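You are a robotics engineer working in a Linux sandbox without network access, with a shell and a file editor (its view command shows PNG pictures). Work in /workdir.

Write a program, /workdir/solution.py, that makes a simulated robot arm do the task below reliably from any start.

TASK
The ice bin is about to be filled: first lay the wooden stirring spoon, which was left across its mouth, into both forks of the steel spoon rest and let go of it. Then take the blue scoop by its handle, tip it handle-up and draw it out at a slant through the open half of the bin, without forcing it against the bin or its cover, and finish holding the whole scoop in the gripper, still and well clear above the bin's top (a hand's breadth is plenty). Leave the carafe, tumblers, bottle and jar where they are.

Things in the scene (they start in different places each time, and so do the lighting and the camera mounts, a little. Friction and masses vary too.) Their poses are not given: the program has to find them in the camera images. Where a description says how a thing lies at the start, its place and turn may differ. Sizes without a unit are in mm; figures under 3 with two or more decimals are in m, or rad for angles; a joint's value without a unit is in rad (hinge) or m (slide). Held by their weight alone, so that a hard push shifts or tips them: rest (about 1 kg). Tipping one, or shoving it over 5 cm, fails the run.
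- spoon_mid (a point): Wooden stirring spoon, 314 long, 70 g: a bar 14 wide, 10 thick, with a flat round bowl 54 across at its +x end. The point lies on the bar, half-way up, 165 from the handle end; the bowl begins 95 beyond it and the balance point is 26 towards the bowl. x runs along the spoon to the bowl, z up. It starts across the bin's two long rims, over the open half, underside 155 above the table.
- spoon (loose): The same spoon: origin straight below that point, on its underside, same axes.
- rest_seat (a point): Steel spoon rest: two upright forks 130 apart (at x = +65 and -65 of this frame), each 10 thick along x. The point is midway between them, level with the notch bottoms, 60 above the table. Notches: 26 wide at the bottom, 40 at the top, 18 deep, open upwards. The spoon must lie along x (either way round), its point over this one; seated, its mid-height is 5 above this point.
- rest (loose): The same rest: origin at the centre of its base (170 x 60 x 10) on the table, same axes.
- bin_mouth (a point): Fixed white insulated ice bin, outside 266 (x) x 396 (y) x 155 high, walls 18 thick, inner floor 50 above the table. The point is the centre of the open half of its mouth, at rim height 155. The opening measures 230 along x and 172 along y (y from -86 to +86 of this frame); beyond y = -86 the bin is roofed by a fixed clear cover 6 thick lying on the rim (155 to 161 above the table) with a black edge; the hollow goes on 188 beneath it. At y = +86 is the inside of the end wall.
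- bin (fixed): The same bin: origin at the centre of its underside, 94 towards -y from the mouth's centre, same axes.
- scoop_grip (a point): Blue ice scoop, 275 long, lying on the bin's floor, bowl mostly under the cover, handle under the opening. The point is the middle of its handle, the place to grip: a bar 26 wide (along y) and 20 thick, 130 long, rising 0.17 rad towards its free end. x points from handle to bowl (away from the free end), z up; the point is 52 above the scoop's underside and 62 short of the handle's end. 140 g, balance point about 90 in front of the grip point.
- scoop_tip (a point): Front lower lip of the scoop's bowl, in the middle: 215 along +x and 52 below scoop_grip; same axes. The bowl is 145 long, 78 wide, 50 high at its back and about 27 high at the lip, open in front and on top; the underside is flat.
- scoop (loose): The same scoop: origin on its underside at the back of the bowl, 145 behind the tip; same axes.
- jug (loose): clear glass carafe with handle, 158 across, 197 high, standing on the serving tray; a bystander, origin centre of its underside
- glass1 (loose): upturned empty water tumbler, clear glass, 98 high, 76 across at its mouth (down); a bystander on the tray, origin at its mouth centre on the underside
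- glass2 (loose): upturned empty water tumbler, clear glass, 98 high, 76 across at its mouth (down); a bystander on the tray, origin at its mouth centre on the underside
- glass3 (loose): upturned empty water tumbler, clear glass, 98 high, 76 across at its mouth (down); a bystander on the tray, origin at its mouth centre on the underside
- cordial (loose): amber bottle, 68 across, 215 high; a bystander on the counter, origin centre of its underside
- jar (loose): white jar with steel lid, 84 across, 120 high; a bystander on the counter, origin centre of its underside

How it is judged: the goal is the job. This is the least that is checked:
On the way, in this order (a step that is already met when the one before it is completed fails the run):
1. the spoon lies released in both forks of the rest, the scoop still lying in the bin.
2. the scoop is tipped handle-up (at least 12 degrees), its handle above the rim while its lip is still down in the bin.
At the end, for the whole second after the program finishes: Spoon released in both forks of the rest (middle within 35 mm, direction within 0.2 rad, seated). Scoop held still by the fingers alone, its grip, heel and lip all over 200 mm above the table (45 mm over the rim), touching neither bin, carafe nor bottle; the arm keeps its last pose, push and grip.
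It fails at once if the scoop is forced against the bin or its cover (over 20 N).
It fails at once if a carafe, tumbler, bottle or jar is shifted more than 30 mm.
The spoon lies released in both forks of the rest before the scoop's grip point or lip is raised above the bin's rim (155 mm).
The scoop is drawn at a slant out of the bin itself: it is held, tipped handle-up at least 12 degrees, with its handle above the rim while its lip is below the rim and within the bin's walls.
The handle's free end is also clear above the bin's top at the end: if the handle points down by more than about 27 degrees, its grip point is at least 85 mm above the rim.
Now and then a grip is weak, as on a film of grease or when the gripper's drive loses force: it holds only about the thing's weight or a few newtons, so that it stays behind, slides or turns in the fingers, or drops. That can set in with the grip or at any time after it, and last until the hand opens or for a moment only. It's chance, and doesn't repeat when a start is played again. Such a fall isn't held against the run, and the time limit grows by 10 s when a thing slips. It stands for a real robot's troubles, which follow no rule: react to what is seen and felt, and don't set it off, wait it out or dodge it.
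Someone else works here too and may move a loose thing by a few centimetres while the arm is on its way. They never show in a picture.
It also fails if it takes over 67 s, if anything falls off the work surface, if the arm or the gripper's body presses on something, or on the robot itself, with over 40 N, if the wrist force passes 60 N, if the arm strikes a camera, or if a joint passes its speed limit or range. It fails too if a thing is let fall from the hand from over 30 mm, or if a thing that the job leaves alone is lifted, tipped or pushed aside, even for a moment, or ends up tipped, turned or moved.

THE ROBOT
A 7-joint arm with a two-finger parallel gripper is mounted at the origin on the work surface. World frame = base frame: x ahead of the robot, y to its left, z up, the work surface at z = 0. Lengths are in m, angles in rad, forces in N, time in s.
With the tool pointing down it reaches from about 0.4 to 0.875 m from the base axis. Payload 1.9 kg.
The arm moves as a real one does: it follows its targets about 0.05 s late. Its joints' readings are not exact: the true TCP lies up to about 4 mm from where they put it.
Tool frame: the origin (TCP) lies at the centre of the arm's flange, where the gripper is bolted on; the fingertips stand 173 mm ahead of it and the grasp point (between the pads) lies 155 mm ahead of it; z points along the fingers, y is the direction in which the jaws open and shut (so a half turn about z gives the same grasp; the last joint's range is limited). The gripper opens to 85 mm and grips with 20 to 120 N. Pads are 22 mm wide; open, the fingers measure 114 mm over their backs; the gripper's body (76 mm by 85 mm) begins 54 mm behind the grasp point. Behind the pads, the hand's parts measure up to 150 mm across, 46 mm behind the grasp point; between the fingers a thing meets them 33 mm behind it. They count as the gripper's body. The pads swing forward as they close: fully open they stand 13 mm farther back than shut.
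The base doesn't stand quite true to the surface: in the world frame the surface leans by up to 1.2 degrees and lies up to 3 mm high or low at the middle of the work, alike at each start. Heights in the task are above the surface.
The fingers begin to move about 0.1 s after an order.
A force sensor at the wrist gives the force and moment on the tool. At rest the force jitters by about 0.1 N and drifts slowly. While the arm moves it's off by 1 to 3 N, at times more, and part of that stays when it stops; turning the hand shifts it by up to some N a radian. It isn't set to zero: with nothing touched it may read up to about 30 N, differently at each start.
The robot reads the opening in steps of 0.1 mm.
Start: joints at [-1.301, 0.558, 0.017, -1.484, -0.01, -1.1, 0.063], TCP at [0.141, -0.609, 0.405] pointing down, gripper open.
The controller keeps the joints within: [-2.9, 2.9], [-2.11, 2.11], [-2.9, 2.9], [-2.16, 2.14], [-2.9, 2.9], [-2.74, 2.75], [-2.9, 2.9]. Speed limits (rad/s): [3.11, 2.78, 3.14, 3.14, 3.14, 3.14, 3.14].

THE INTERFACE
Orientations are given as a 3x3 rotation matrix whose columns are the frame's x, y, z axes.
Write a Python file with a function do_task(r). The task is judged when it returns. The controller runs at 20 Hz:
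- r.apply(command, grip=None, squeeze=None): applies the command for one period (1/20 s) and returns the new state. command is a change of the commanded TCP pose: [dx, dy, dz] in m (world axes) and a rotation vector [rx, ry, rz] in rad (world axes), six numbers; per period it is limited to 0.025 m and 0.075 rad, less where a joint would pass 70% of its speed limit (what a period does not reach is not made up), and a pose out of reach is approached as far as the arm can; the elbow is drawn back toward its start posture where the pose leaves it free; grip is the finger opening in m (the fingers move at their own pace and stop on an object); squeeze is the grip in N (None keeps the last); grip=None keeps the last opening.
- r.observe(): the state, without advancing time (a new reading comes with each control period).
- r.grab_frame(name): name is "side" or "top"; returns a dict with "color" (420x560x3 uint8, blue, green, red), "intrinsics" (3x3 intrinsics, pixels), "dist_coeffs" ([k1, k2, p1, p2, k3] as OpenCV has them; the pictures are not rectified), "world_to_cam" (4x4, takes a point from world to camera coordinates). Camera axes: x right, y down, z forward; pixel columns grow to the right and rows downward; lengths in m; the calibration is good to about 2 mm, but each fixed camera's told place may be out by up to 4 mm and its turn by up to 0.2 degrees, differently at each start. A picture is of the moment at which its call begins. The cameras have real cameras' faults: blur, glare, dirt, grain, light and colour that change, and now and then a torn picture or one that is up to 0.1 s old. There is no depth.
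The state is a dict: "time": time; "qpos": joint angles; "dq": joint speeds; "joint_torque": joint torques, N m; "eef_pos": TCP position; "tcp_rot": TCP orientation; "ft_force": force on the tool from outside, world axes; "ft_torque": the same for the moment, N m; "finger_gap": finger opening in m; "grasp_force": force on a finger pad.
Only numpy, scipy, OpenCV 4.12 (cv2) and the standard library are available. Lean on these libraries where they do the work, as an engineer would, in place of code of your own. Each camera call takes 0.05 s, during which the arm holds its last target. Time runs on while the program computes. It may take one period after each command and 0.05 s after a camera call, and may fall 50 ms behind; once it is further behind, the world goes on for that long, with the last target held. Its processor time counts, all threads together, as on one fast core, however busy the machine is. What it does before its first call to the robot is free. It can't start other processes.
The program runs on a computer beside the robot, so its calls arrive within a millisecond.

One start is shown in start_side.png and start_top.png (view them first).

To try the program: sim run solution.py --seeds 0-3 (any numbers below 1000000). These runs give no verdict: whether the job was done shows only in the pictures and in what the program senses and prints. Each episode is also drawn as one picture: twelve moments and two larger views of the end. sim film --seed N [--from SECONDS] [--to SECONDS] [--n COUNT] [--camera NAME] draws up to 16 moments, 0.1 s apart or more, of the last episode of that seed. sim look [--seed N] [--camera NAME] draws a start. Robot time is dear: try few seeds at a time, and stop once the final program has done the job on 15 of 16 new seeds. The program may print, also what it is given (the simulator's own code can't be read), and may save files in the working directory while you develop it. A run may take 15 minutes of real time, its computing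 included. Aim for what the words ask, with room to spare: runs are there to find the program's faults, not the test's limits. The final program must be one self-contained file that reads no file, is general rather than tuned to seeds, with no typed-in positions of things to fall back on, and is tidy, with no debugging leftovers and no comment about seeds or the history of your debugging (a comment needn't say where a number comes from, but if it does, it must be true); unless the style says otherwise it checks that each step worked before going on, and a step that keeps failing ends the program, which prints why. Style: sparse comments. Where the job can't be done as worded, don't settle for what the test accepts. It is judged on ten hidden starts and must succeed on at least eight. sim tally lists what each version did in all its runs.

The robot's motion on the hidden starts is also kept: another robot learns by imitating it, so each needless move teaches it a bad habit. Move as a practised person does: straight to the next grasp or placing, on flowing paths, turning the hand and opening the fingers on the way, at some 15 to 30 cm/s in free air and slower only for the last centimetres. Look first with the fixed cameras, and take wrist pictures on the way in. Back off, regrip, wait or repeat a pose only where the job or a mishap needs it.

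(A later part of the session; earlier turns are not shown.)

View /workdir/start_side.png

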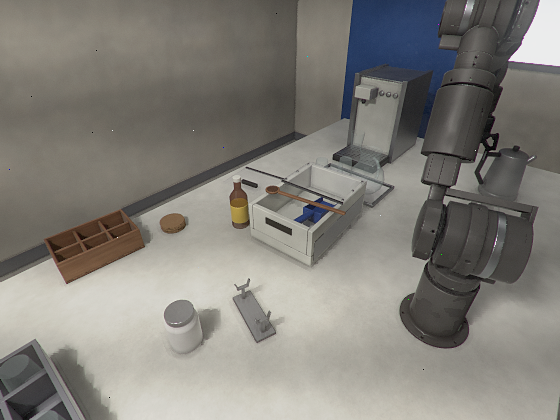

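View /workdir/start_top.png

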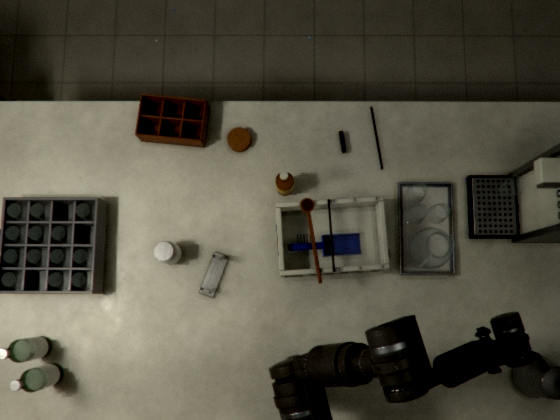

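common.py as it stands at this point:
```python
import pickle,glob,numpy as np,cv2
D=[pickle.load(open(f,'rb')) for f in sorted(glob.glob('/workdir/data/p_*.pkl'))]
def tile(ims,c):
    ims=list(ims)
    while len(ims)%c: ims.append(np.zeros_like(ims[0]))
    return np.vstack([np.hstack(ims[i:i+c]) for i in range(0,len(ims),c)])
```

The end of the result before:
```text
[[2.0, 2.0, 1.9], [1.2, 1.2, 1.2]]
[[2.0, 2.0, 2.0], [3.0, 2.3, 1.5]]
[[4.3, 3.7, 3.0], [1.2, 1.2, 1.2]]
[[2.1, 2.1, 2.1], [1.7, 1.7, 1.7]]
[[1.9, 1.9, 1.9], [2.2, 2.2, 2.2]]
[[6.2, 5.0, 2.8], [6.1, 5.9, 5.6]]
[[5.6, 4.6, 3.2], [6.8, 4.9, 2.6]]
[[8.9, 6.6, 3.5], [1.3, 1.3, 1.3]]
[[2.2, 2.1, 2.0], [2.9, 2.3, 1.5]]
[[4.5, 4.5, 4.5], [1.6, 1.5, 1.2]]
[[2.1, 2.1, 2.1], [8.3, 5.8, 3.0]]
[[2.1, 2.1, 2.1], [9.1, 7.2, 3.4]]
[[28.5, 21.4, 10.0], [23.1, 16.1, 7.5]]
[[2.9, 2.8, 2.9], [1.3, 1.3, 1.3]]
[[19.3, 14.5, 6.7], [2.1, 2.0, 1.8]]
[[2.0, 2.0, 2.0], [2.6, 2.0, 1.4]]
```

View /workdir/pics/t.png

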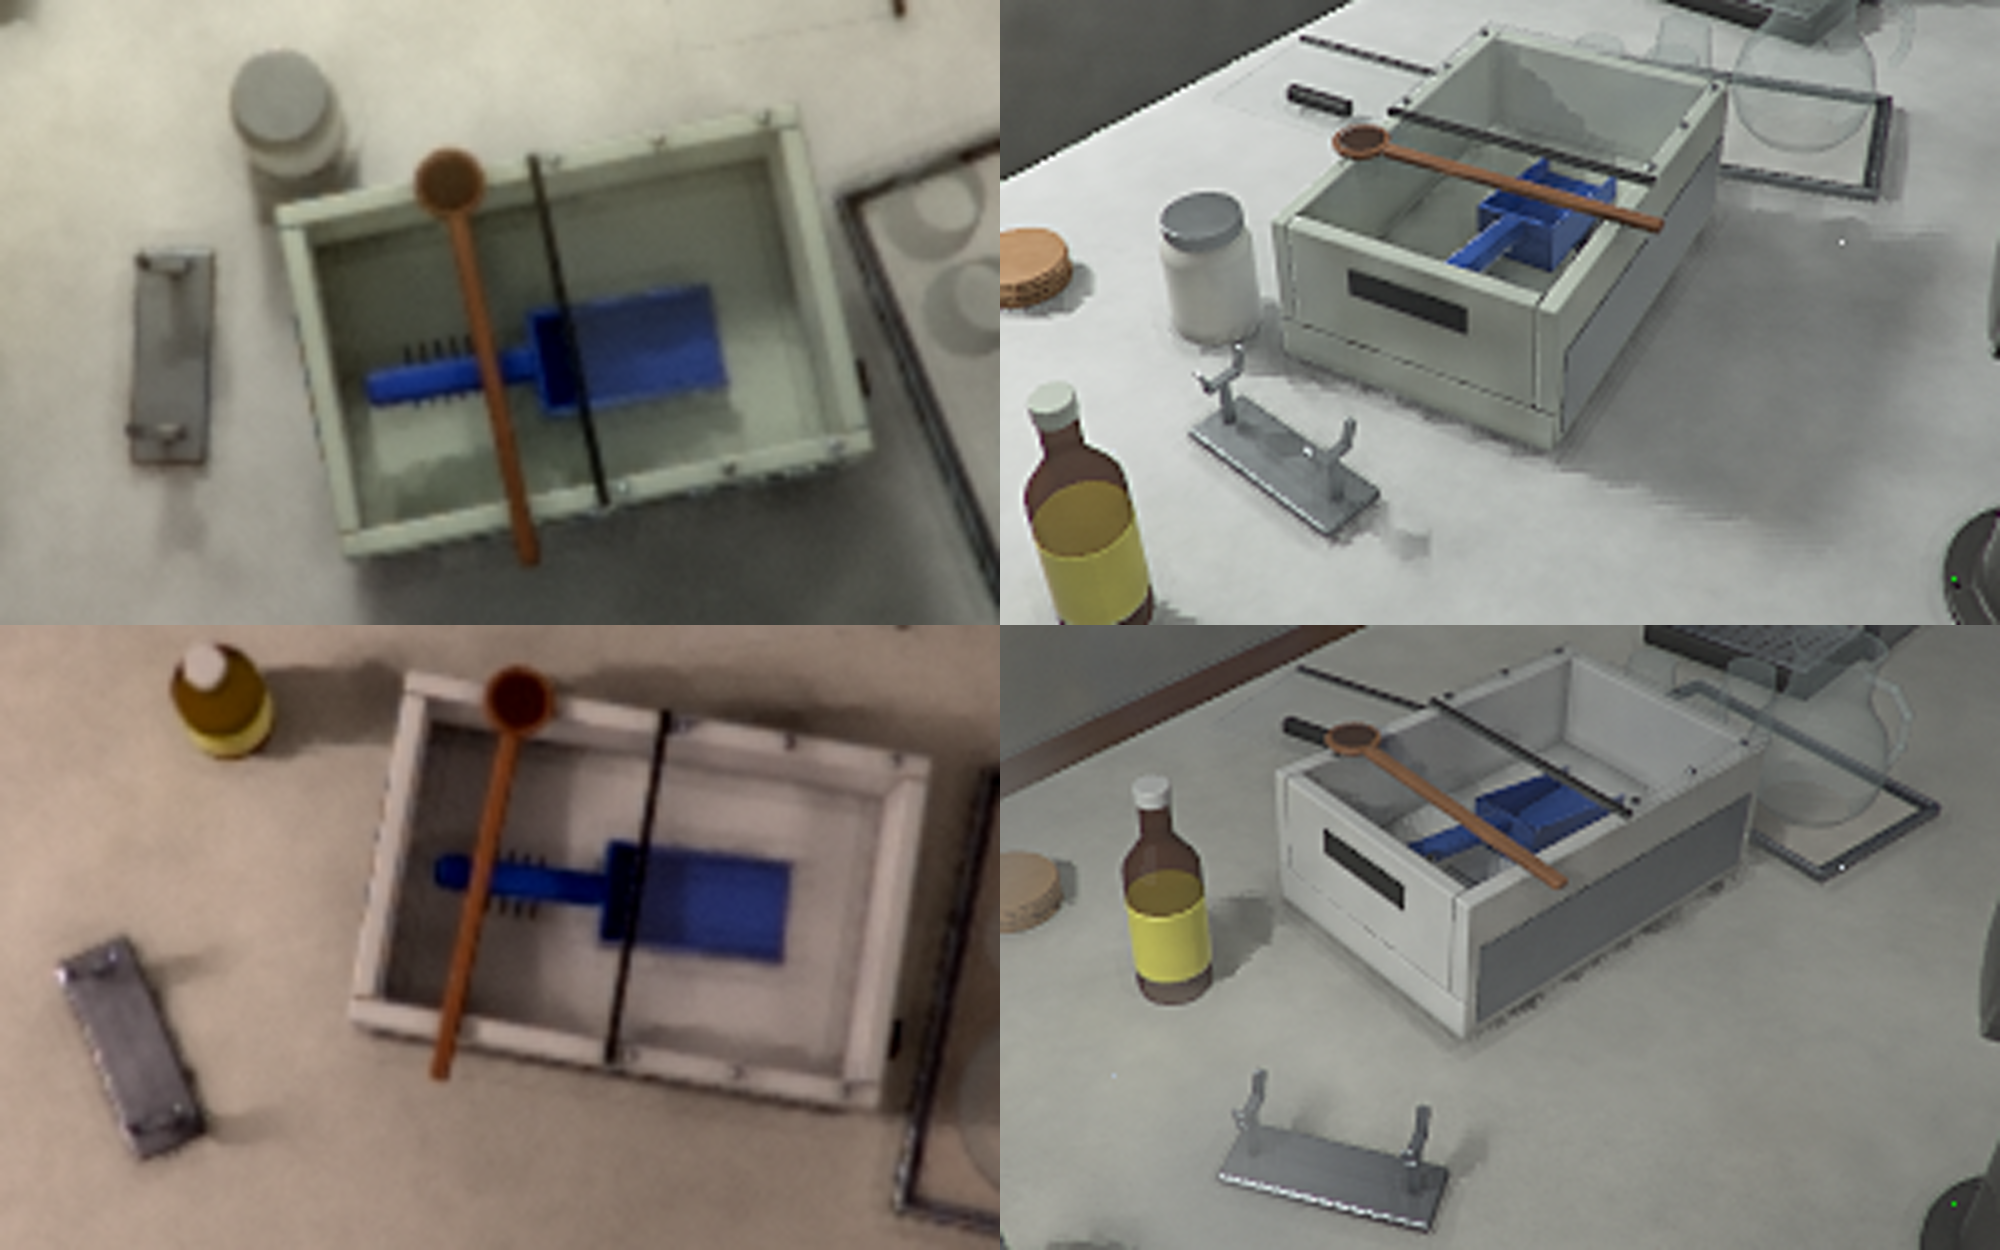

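```bash
cd /workdir; cat > feat.py <<'E'
from common import *
def feats(img):
    im=img.astype(np.float32)
    w=np.median(img[130:330:3,150:420:3].reshape(-1,3),0).astype(np.float32)
    b,g,r=cv2.split(np.log(im/w+0.12))
    return np.clip(b-r-0.15,0,0.7)/0.7, np.clip(np.minimum(r-b,1.8*(r-g))-0.08,0,0.6)/0.6, np.clip((r+g)/2-b-0.1,0,.7)/.7
for n,sl in (('top',np.s_[120:360,120:480]),('side',np.s_[130:370,110:470])):
    cv2.imwrite('pics/%s.png'%n[0],tile([cv2.resize((np.dstack([feats(d[1][n][0]['color'])[k] for k in (0,1,2)])*255).astype(np.uint8)[sl],None,fx=1.3,fy=1.3) for d in D],4))
E
python3 feat.py
```

View /workdir/pics/t.png

View /workdir/pics/s.png

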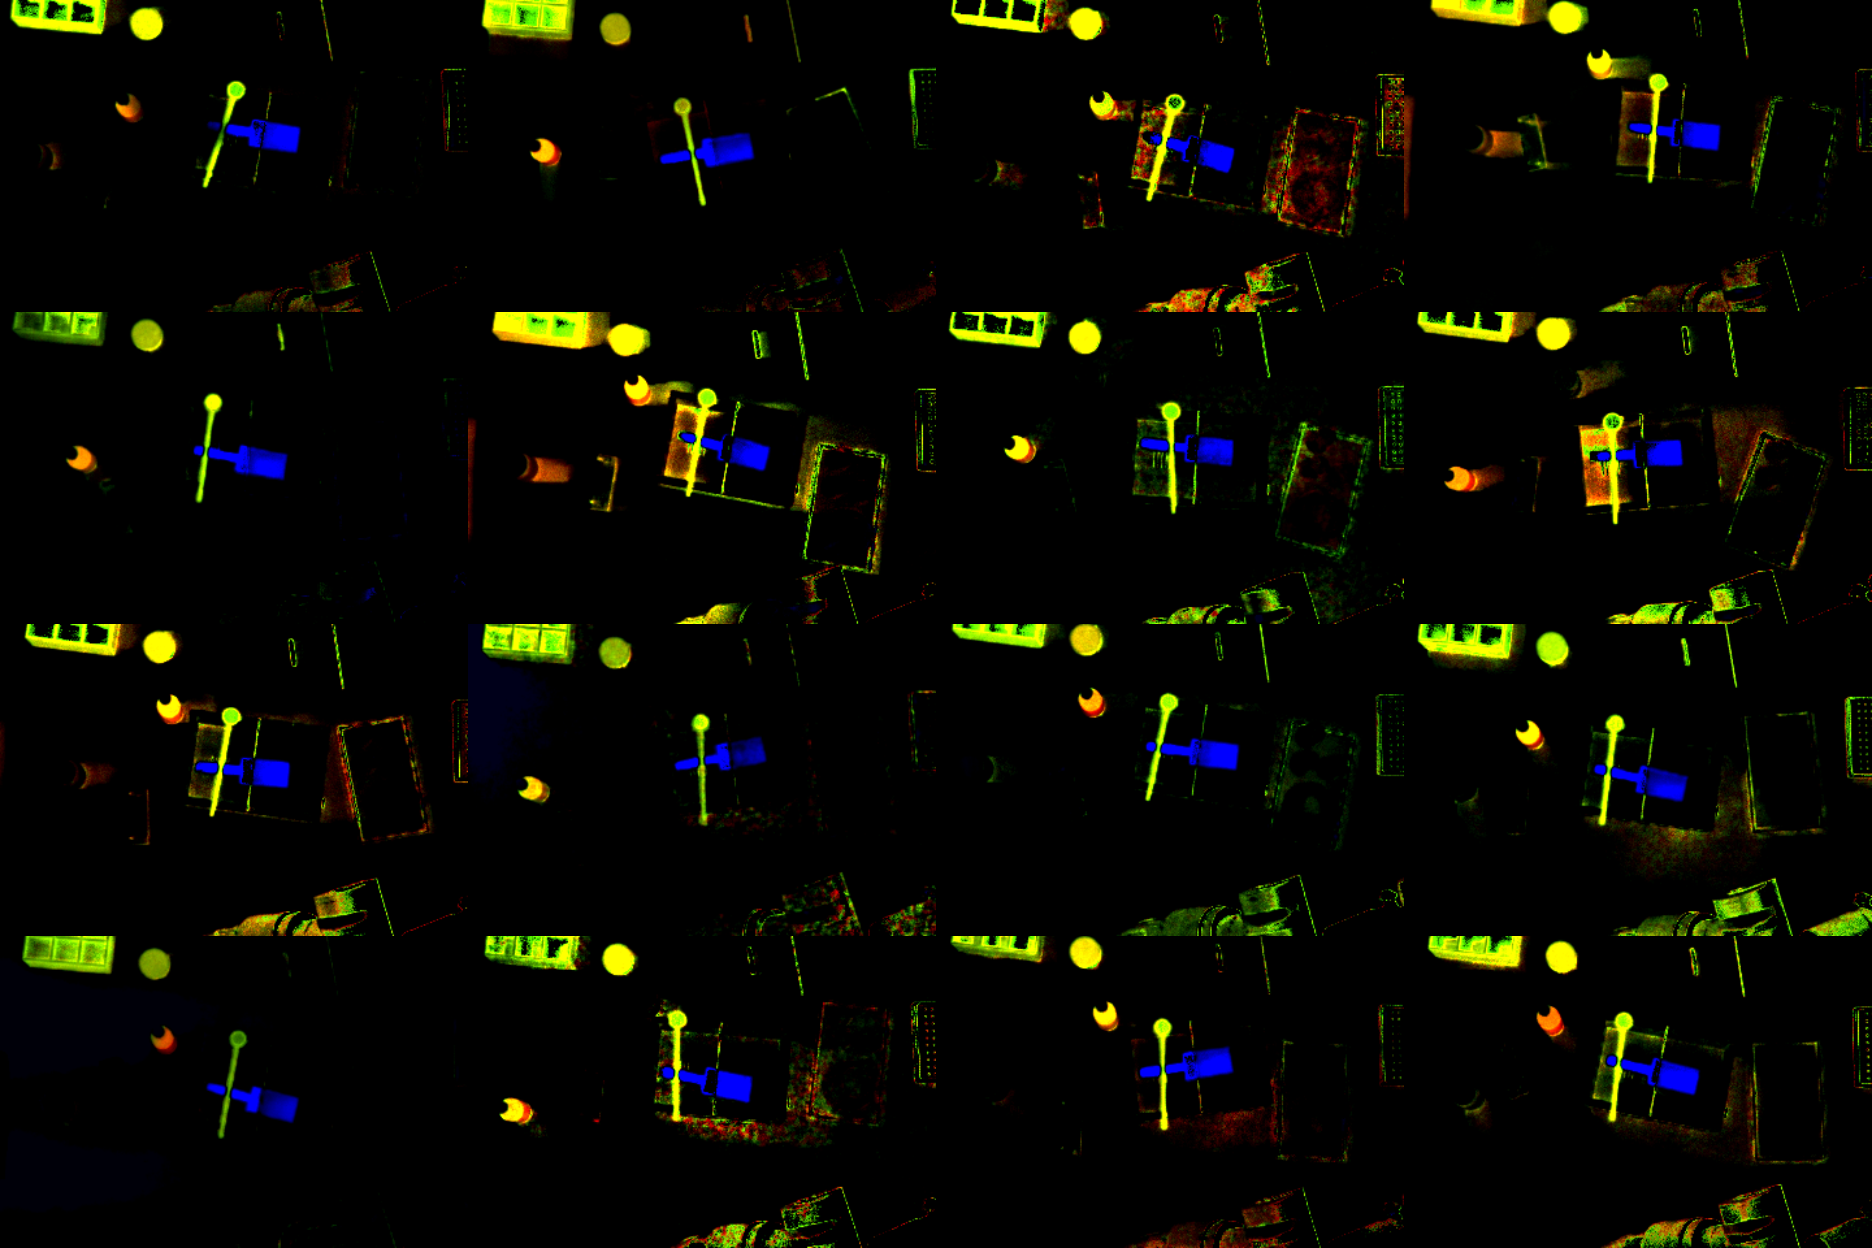

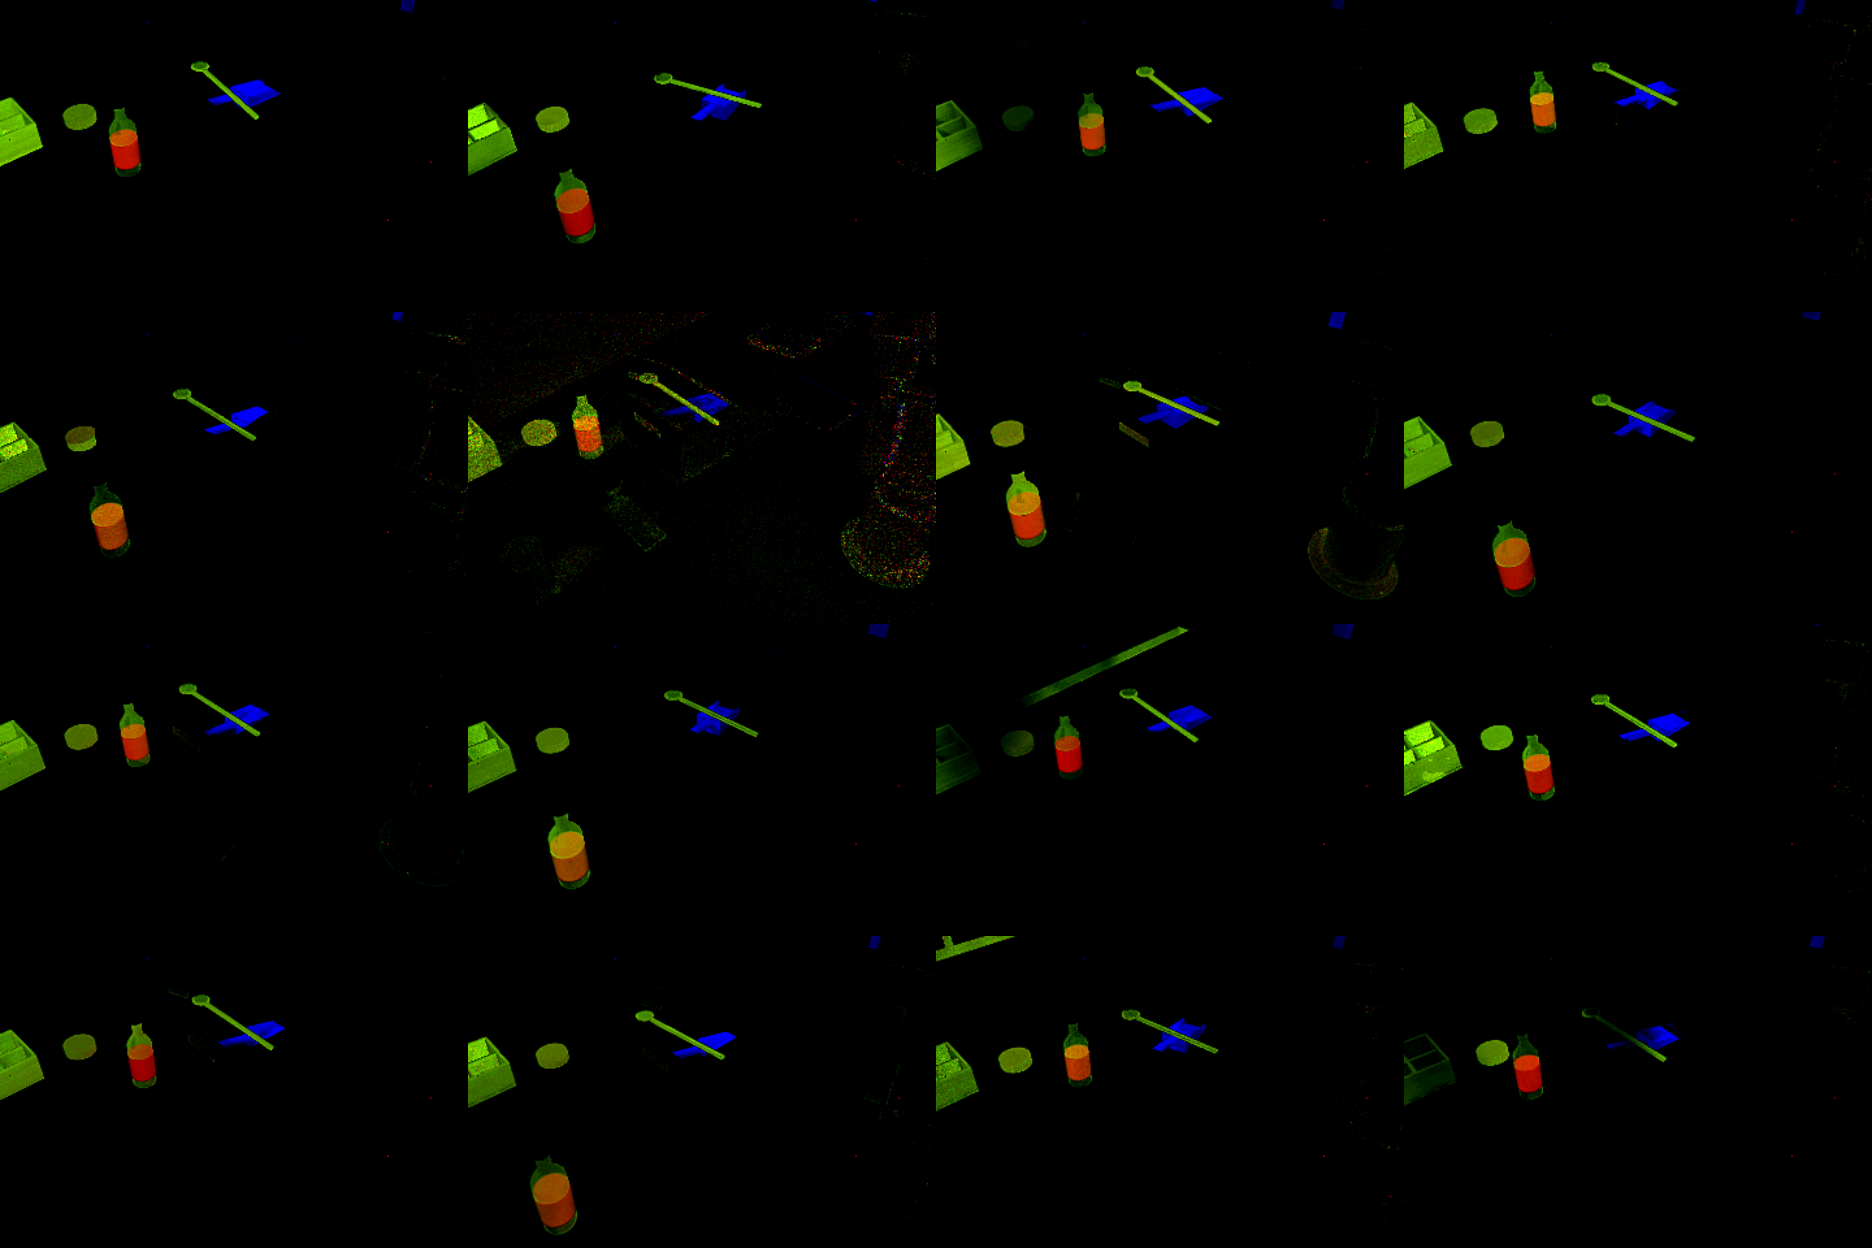

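```bash
cd /workdir; cat > vis.py <<'E'
"""Lay the spoon in its rest, then draw the scoop out of the ice bin.

Poses are 4x4 matrices in the frame of the work surface, lengths in metres.
"""
import itertools

import cv2
import numpy as np
from scipy.ndimage import gaussian_filter1d, map_coordinates
from scipy.spatial import ConvexHull
from scipy.spatial.transform import Rotation

cv2.setNumThreads(1)

X, Y, Z = np.eye(3)


class Failure(Exception):
    pass


# ---------------------------------------------------------------- geometry

def pose(xyz=(0, 0, 0), turn=(0, 0, 0)):
    T = np.eye(4)
    T[:3, :3] = cv2.Rodrigues(np.array(turn, float))[0]
    T[:3, 3] = xyz
    return T


def rotvec(R):
    return Rotation.from_matrix(R[:3, :3]).as_rotvec()


def place(T, points):
    return points @ T[:3, :3].T + T[:3, 3]


def shifted(T, offset):
    return pose(offset) @ T


def heading(T):
    return np.arctan2(T[1, 0], T[0, 0])


def unit(v):
    return v / (np.linalg.norm(v, axis=-1, keepdims=True) + 1e-12)


def box(x, y, z):
    return np.array(list(itertools.product(x, y, z))) / 1000


def lathe(*rings, x=0):
    angles = np.arange(12) * np.pi / 6
    return np.array([(x + r * np.cos(a), r * np.sin(a), z) for r, z in rings for a in angles]) / 1000


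class Shape:
    """A union of convex parts, with sample points along their edges."""

    def __init__(self, parts, cue="grey", spacing=0.008):
        self.cue = cue
        self.corners = np.vstack(parts)
        planes, samples = [], []
        for part in parts:
            hull = ConvexHull(part)
            planes.append(np.unique(hull.equations.round(6), axis=0))
            for i, j in itertools.product(range(len(hull.simplices)), range(3)):
                k = hull.neighbors[i, j]
                n1, n2 = hull.equations[[i, k], :3]
                if k < i or n1 @ n2 > 0.999:
                    continue
                a, b = part[np.delete(hull.simplices[i], j)]
                count = max(1, round(np.linalg.norm(b - a) / spacing))
                samples += [(a + (b - a) * (s + 0.5) / count, unit(b - a), n1, n2) for s in range(count)]
        self.planes = np.vstack(planes)
        self.first_plane = np.cumsum([0] + [len(p) for p in planes[:-1]])
        samples = np.array(samples)
        exposed = self.distance(samples[:, 0] + 0.0005 * (samples[:, 2] + samples[:, 3])) > 0
        self.points, self.tangents, self.face1, self.face2 = samples[exposed].transpose(1, 0, 2)
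        self.sharp = np.sum(self.face1 * self.face2, axis=1) < 0.5

    def distance(self, points):
        """A lower bound on each point's distance from the shape; negative inside."""
        heights = self.planes[:, :3] @ points.T + self.planes[:, 3:]
        return np.maximum.reduceat(heights, self.first_plane).min(axis=0)

    def hides(self, eye, points, reach=0.998):
        """Whether the sight line to each point meets the shape within `reach` of its length."""
        rate = self.planes[:, :3] @ (points - eye).T + 1e-12
        t = -(self.planes[:, :3] @ eye + self.planes[:, 3])[:, None] / rate
        enter = np.maximum.reduceat(np.where(rate < 0, t, 0), self.first_plane)
        leave = np.minimum.reduceat(np.where(rate > 0, t, reach), self.first_plane)
        return (enter < np.minimum(leave, reach)).any(axis=0)


class Thing:
    def __init__(self, shape, T):
        self.shape, self.T = shape, T

    def hides(self, eye, points):
        back = np.linalg.inv(self.T)
        return self.shape.hides(place(back, eye), place(back, points))

    def distance(self, points):
        return self.shape.distance(place(np.linalg.inv(self.T), points))


def fork(x):
    thick = (x - 5, x + 5)
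    prongs = [np.vstack([box(thick, (13 * s, 19 * s), [58]), box(thick, (20 * s, 26 * s), [78])]) for s in (-1, 1)]
    return [box(thick, (-5, 5), (10, 52)), box(thick, (-19, 19), (52, 60))] + prongs


SCOOP_GRIP = pose((-0.070, 0, 0.052))
HANDLE_RISE = 0.17

BIN = Shape([box((-133, -115), (-198, 198), (0, 155)), box((115, 133), (-198, 198), (0, 155)),
             box((-115, 115), (-198, -180), (0, 155)), box((-115, 115), (180, 198), (0, 155)),
             box((-115, 115), (-180, 180), (0, 50)), box((-131, 131), (0, 8), (155, 162))], spacing=0.02)
SPOON = Shape([box((-165, 97), (-7, 7), (0, 10)), lathe((27.5, 0), (27.5, 10), x=122)], "wood", 0.012)
REST = Shape([box((-85, 85), (-30, 30), (0, 10))] + fork(-65) + fork(65))
SCOOP = Shape([np.vstack([box([0], (-39, 39), (0, 50)), box([145], (-39, 39), (0, 27))]),
               place(SCOOP_GRIP @ pose(turn=HANDLE_RISE * Y), box((-62, 72), (-13, 13), (-10, 10)))], "blue")
BOTTLE = Shape([lathe((34, 0), (34, 135), (14, 165)), lathe((14, 165), (14, 198))], "amber", 0.015)
JAR = Shape([lathe((42, 0), (42, 100)), lathe((38, 100), (38, 120))], spacing=0.015)

SURFACE = pose()


# ---------------------------------------------------------------- vision

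CELL = 0.004
ON_SURFACE = np.array([0.02, 0.02, 1e-5, 1e-5, 1e-5, 0.2])
CAMERA_ERROR = np.array([0.002, 0.002, 0.002, 0.0016, 0.0016, 0.0016])


class View:
    """One undistorted picture with its camera."""

    def __init__(self, frame, correction=np.eye(4), screens=()):
        self.K = frame["intrinsics"]
        self.image = cv2.undistort(frame["color"], self.K, frame["dist_coeffs"])
        self.told = frame["world_to_cam"] @ SURFACE
        self.screens = list(screens)
        self.cues = {}
        self.correct(correction)

    def correct(self, correction):
        self.correction = correction
        self.T = correction @ self.told
        self.eye = np.linalg.inv(self.T)[:3, 3]

    def project(self, points):
        p = place(self.T, points) @ self.K.T
        return p[..., :2] / p[..., 2:]

    def lift(self, pixels, height):
        rays = np.c_[pixels, np.ones(len(pixels))] @ np.linalg.inv(self.K).T @ self.T[:3, :3]
        return self.eye + rays * (height - self.eye[2]) / rays[:, 2:]

    def cue(self, name):
        if not self.cues:
            white = np.median(self.image[140:330:5, 150:420:5].reshape(-1, 3), axis=0) + 1
            table = np.log(np.arange(256)[:, None, None] / white + 0.35).astype(np.float32)
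            b, g, r = cv2.split(cv2.LUT(self.image, table))
            self.cues = {"grey": (b + 2 * g + r) / 4, "blue": np.clip(b - r, 0.03, 0.6),
                         "wood": np.clip(np.minimum(r - b, 2 * (r - g)), 0.02, 0.6),
                         "amber": np.clip(r - b, 0.02, 0.6)}
        return self.cues[name]

    def outline(self, thing, screens=()):
        """The thing's visible edge points: positions, pixels and outward picture normals."""
        shape, T = thing.shape, thing.T
        eye = place(np.linalg.inv(T), self.eye)
        sight = eye - shape.points
        front1, front2 = (np.sum(sight * face, axis=1) > 0 for face in (shape.face1, shape.face2))
        keep = (front1 != front2) | (front1 & shape.sharp & (shape is BIN))
        points = shape.points[keep]
        out = unit(np.cross(shape.tangents[keep], sight[keep]))
        out *= np.where(np.sum(out * (shape.face1 + shape.face2)[keep], axis=1) < 0, -1, 1)[:, None]
        if shape is BIN:
            seen = ~shape.hides(eye, points)
        else:
            seen = ~shape.hides(eye, points + 0.002 * out, reach=2)
        points = place(T, points)
        for screen in (*screens, *self.screens):
            seen &= ~screen.hides(self.eye, points)
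        points = points[seen]
        pixels = self.project(points)
        along = self.project(points + 1e-3 * shape.tangents[keep][seen] @ T[:3, :3].T) - pixels
        outward = self.project(points + 1e-3 * out[seen] @ T[:3, :3].T) - pixels
        normals = unit(along[:, ::-1] * (1, -1))
        normals *= np.where(np.sum(normals * outward, axis=1) < 0, -1, 1)[:, None]
        return points, pixels, normals

    def edges(self, thing, screens, span):
        """For each outline point, the offset (pixels) and weight of the best edge across it."""
        points, pixels, normals = self.outline(thing, screens)
        steps = np.arange(-span - 1.5, span + 1.6, 0.5)
        probes = pixels[:, None] + steps[:, None] * normals[:, None]
        values = map_coordinates(self.cue(thing.shape.cue), [probes[..., 1], probes[..., 0]], order=1, mode="nearest")
        drop = values[:, :-4] - values[:, 4:]
        drop = np.abs(drop) if thing.shape.cue == "grey" else np.maximum(drop, 0)
        left, mid, right, steps = drop[:, :-2], drop[:, 1:-1], drop[:, 2:], steps[3:-3]
        strength = np.where((mid > left) & (mid >= right), mid ** 2 / (mid ** 2 + 0.05 ** 2), 0)
        best = np.argmax(strength * np.sqrt(mid) * np.exp(-(steps / span) ** 2), axis=1)
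        left, mid, right, weight = (a[np.arange(len(best)), best] for a in (left, mid, right, strength))
        offset = steps[best] + np.clip(0.25 * (right - left) / (2 * mid - left - right + 1e-6), -0.25, 0.25)
        return points, normals, offset, weight

    def match(self, shape, poses, reach, screens):
        """Edge agreement of each pose for all level shifts up to `reach`, on a grid of CELL."""
        centre = poses[0][:3, 3]
        outlines = []
        for T in poses:
            _, pixels, normals = self.outline(Thing(shape, T), screens)
            spots = self.lift(pixels, centre[2])
            along = self.lift(pixels + normals[:, ::-1] * (1, -1), centre[2]) - spots
            outlines.append((np.rint((spots - centre)[:, :2] / CELL).astype(int), np.arctan2(along[:, 0], -along[:, 1])))
        size = max(np.abs(cells).max(initial=1) for cells, _ in outlines)
        half = size + round(reach / CELL)
        plane = np.array([[CELL, 0, centre[0] - half * CELL], [0, CELL, centre[1] - half * CELL],
                          [0, 0, centre[2]], [0, 0, 1]])
        plan = cv2.warpPerspective(self.cue(shape.cue), self.K @ self.T[:3] @ plane, (2 * half + 1,) * 2,
                                   flags=cv2.INTER_LINEAR | cv2.WARP_INVERSE_MAP, borderMode=cv2.BORDER_REPLICATE)
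        slope, angle = cv2.cartToPolar(cv2.Sobel(plan, -1, 1, 0), cv2.Sobel(plan, -1, 0, 1))
        # A grey edge may be light or dark inside, so its direction counts modulo a half turn.
        fold = 2 if shape.cue == "grey" else 1
        field = cv2.GaussianBlur(cv2.merge(cv2.polarToCart(slope / (slope + 0.2), fold * angle)), (0, 0), 0.7)
        scores = []
        for cells, angle in outlines:
            template = np.zeros((2 * size + 1, 2 * size + 1, 2), np.float32)
            template[cells[:, 1] + size, cells[:, 0] + size] = np.c_[np.cos(fold * angle), np.sin(fold * angle)]
            scores.append(cv2.matchTemplate(field, template, cv2.TM_CCORR))
        return np.array(scores)


def search(shape, views, T, reach, turns, screens=()):
    """The best match among level shifts and turns of the pose T."""
    poses = [pose(T[:3, 3], turn * Z) @ shifted(T, -T[:3, 3]) for turn in turns]
    scores = sum(view.match(shape, poses, reach, screens) for view in views)
    k, row, column = np.unravel_index(scores.argmax(), scores.shape)
    middle = scores.shape[1] // 2
    return Thing(shape, shifted(poses[k], CELL * np.array([column - middle, row - middle, 0])))


def refine(items, views, freedom=ON_SURFACE, spans=(3, 2, 1.5, 1.5), align_cameras=False):
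    """Gauss-Newton fit of (thing, screens) items to the picture edges, in place."""
    sigma = np.concatenate([freedom] * len(items) + [CAMERA_ERROR * (1 if align_cameras else 1e-3)] * len(views))
    total = np.zeros(len(sigma))
    for span in spans:
        H, g = np.diag(sigma ** -2.0), -total / sigma ** 2
        for (i, (thing, screens)), (j, view) in itertools.product(enumerate(items), enumerate(views, len(items))):
            points, normals, offset, weight = view.edges(thing, screens, span)
            p = place(view.T, points)
            pull = normals * view.K.diagonal()[:2] / p[:, 2:]
            pull = np.c_[pull, -np.sum(pull * p[:, :2], axis=1) / p[:, 2]]
            own = pull @ (view.T @ thing.T)[:3, :3]
            J = np.zeros((len(p), len(sigma)))
            J[:, 6 * i:6 * i + 6] = np.c_[own, np.cross(place(np.linalg.inv(thing.T), points), own)]
            J[:, 6 * j:6 * j + 6] = np.c_[pull, np.cross(p, pull)]
            weight = 0.5 * weight / (1 + (2 * offset / span) ** 2)
            H += J.T * weight @ J
            g += J.T @ (weight * offset)
        step = np.linalg.solve(H, g)
        total += step
        moves = [pose(s[:3], s[3:]) for s in step.reshape(-1, 6)]
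        for (thing, _), move in zip(items, moves):
            thing.T = thing.T @ move
        if align_cameras:
            for view, move in zip(views, moves[len(items):]):
                view.correct(move @ view.correction)


def support(thing, views, screens=()):
    """The share of the thing's visible outline that the pictures confirm."""
    found = [view.edges(thing, screens, 1.5) for view in views]
    votes = np.concatenate([weight * np.exp(-(offset / 1.5) ** 2) for _, _, offset, weight in found])
    return votes.sum() / max(len(votes), 20)
E
cat > t1.py <<'E'
from common import *
from vis import *
import time,sys
def survey(fr):
    top,side=views=[View(fr[n][0]) for n in ('top','side')]
    n,lab,st,cen=cv2.connectedComponentsWithStats(cv2.morphologyEx((top.cue('blue')>0.25).astype(np.uint8),cv2.MORPH_CLOSE,np.ones((7,7))))
    c=top.lift(cen[[1+st[1:,4].argmax()]],0.05)[0]
    scoop=search(SCOOP,[top],pose(c),0.08,np.arange(0,6.28,0.15))
    b=search(BIN,views,pose(scoop.T[:3,3]*(1,1,0),(heading(scoop.T)+np.pi/2)*Z),0.07,np.arange(-.3,.31,.04))
    refine([(b,[])],views)
    scoop=search(SCOOP,views,scoop.T,0.02,np.arange(-.15,.16,.05),[b])
    sp=search(SPOON,views,b.T@pose((0,.094,.155)),0.09,np.r_[np.arange(-.4,.41,.05),np.pi+np.arange(-.4,.41,.05)])
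    rest=search(REST,[top],pose((.5,.3,0)),0.3,np.arange(0,3.14,.1))
    rest=search(REST,views,rest.T,0.02,np.arange(-.1,.11,.05))
    bo=search(BOTTLE,[top],pose((.5,.3,0)),0.3,[0]);bo=search(BOTTLE,views,bo.T,0.04,[0])
    jar=search(JAR,[top],pose((.5,.3,0)),0.3,[0]);jar=search(JAR,views,jar.T,0.04,[0])
    items=[(b,[sp]),(sp,[]),(scoop,[b,sp]),(rest,[bo]),(bo,[]),(jar,[])]
    refine(items,views)
    refine(items[:4],views,align_cameras=True)
    return views,items
def draw(v,items,c,w=110,h=75,k=4):
    x,y=v.project(np.array(c)).astype(int)-(w,h)
    im=cv2.warpAffine(v.image,np.array([[k,0,-k*x],[0,k,-k*y]],float),(2*w*k,2*h*k),flags=cv2.INTER_CUBIC)
    for t,s in items:
        for p in v.outline(t,s)[1]: cv2.circle(im,tuple(np.rint((p-(x,y))*k).astype(int).tolist()),1,(0,255,0),-1)
    return im
if __name__=='__main__':
  np.set_printoptions(precision=3,suppress=True,linewidth=200)
  o=[]
  for s,fr in D:
    t=time.process_time();views,items=survey(fr);t=time.process_time()-t
    print(round(t,2),*[np.r_[a.T[:2,3],heading(a.T),support(a,views,s)] for a,s in items])
    rel=np.linalg.inv(items[0][0].T)
    print('     ',[np.r_[(rel@items[k][0].T)[:2,3],heading(rel@items[k][0].T)] for k in (1,2)])
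    o.append([draw(v,items,(.5,.15,.08),w=125) for v in views])
  cv2.imwrite('pics/t.png',tile(o[1]+o[10]+o[15],2))
E
OMP_NUM_THREADS=1 python3 t1.py
```

View /workdir/pics/t.png

```text
0.48 [ 0.543 -0.11  -0.18   0.532] [ 0.58   0.009 -0.314  0.81 ] [ 0.588 -0.069 -1.725  0.647] [0.55  0.055 2.98  0.568] [ 0.66   0.276 -0.013  0.545] [ 0.521  0.555 -0.006  0.638]
      [array([ 0.015,  0.123, -0.134]), array([ 0.037,  0.048, -1.545])]
0.45 [ 0.546 -0.05   0.188  0.741] [0.533 0.015 0.188 0.825] [ 0.526 -0.02  -1.415  0.818] [0.546 0.262 3.096 0.851] [ 0.536  0.445 -0.235  0.579] [0.725 0.169 0.098 0.693]
      [array([-0.001,  0.066,  0.   ]), array([-0.014,  0.033, -1.603])]
0.45 [ 0.535 -0.105 -0.162  0.727] [ 0.55  -0.004 -0.249  0.818] [ 0.549 -0.067 -1.835  0.585] [0.397 0.214 0.112 0.806] [0.674 0.177 0.033 0.752] [0.462 0.456 0.018 0.467]
      [array([-0.002,  0.102, -0.087]), array([ 0.008,  0.04 , -1.673])]
0.44 [ 0.574 -0.127 -0.04   0.756] [ 0.584 -0.047 -0.062  0.867] [ 0.573 -0.098 -1.643  0.66 ] [0.777 0.044 1.63  0.617] [0.776 0.121 0.108 0.739] [ 0.541  0.484 -0.014  0.697]
      [array([ 0.007,  0.08 , -0.022]), array([-0.002,  0.029, -1.604])]
0.44 [ 0.567 -0.066 -0.085  0.657] [ 0.573  0.054 -0.151  0.855] [ 0.539 -0.032 -1.754  0.731] [0.413 0.321 0.354 0.855] [ 0.541  0.424 -0.222  0.637] [ 0.553  0.424 -0.005  0.444]
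      [array([-0.005,  0.12 , -0.066]), array([-0.031,  0.032, -1.669])]
0.46 [ 0.574 -0.091 -0.172  0.751] [ 0.598  0.002 -0.171  0.744] [ 0.588 -0.06  -1.771  0.604] [0.485 0.293 3.007 0.809] [ 0.758  0.19  -0.007  0.68 ] [0.68  0.04  0.026 0.469]
      [array([0.008, 0.096, 0.001]), array([ 0.008,  0.034, -1.599])]
0.5 [ 0.548 -0.107 -0.051  0.644] [ 0.558 -0.034  0.034  0.863] [ 0.586 -0.072 -1.644  0.772] [0.47  0.303 0.283 0.804] [ 0.578  0.416 -0.134  0.727] [0.628 0.008 0.007 0.506]
      [array([0.006, 0.073, 0.085]), array([ 0.036,  0.037, -1.593])]
0.5 [ 0.534 -0.054  0.118  0.7  ] [0.517 0.036 0.058 0.776] [ 0.554 -0.018 -1.467  0.653] [0.468 0.296 3.072 0.838] [0.471 0.479 0.064 0.736] [ 0.765  0.183 -0.039  0.795]
      [array([-0.006,  0.092, -0.061]), array([ 0.025,  0.034, -1.585])]
0.45 [ 0.556 -0.061 -0.109  0.735] [ 0.573  0.028 -0.161  0.838] [ 0.547 -0.02  -1.608  0.666] [0.411 0.282 0.051 0.869] [0.728 0.194 0.021 0.719] [ 0.524  0.489 -0.04   0.607]
      [array([ 0.007,  0.091, -0.052]), array([-0.013,  0.04 , -1.499])]
0.47 [ 0.577 -0.107  0.113  0.703] [ 0.557 -0.018  0.014  0.764] [ 0.587 -0.062 -1.381  0.655] [0.363 0.395 0.291 0.741] [ 0.512  0.479 -0.068  0.648] [0.744 0.177 0.062 0.679]
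      [array([-0.009,  0.091, -0.098]), array([ 0.015,  0.044, -1.494])]
0.5 [ 0.576 -0.114 -0.144  0.748] [ 0.595  0.003 -0.18   0.837] [ 0.582 -0.084 -1.651  0.663] [0.457 0.28  0.425 0.809] [0.725 0.21  0.085 0.72 ] [0.73  0.203 0.024 0.504]
      [array([ 0.001,  0.118, -0.037]), array([ 0.001,  0.03 , -1.507])]
0.5 [ 0.532 -0.051 -0.133  0.727] [ 0.552  0.06  -0.116  0.865] [ 0.525 -0.021 -1.775  0.743] [0.6   0.264 0.618 0.485] [0.653 0.298 0.149 0.772] [ 0.5    0.504 -0.025  0.698]
      [array([0.005, 0.113, 0.016]), array([-0.011,  0.029, -1.642])]
0.46 [ 0.515 -0.091 -0.164  0.621] [ 0.542  0.007 -0.178  0.824] [ 0.499 -0.044 -1.826  0.721] [0.55  0.36  0.293 0.687] [0.68  0.208 0.144 0.683] [ 0.449  0.452 -0.05   0.401]
      [array([ 0.01 ,  0.101, -0.014]), array([-0.023,  0.043, -1.662])]
0.48 [ 0.574 -0.067 -0.101  0.626] [ 0.592  0.057 -0.02   0.832] [ 0.549 -0.014 -1.764  0.704] [0.516 0.317 3.05  0.824] [ 0.465  0.533 -0.003  0.713] [ 0.506  0.031 -0.073  0.515]
      [array([0.006, 0.125, 0.08 ]), array([-0.03 ,  0.05 , -1.663])]
0.5 [ 0.57  -0.101  0.152  0.711] [ 0.555 -0.005  0.04   0.865] [ 0.575 -0.067 -1.378  0.803] [0.399 0.264 0.012 0.845] [0.72  0.169 0.079 0.696] [ 0.458  0.434 -0.025  0.391]
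      [array([-0.001,  0.097, -0.112]), array([ 0.01 ,  0.032, -1.53 ])]
0.52 [ 0.558 -0.067 -0.156  0.623] [ 0.579  0.052 -0.102  0.774] [ 0.568 -0.037 -1.78   0.715] [0.571 0.39  0.388 0.804] [0.712 0.263 0.166 0.632] [0.654 0.217 0.064 0.417]
      [array([0.002, 0.122, 0.055]), array([ 0.006,  0.032, -1.623])]
```

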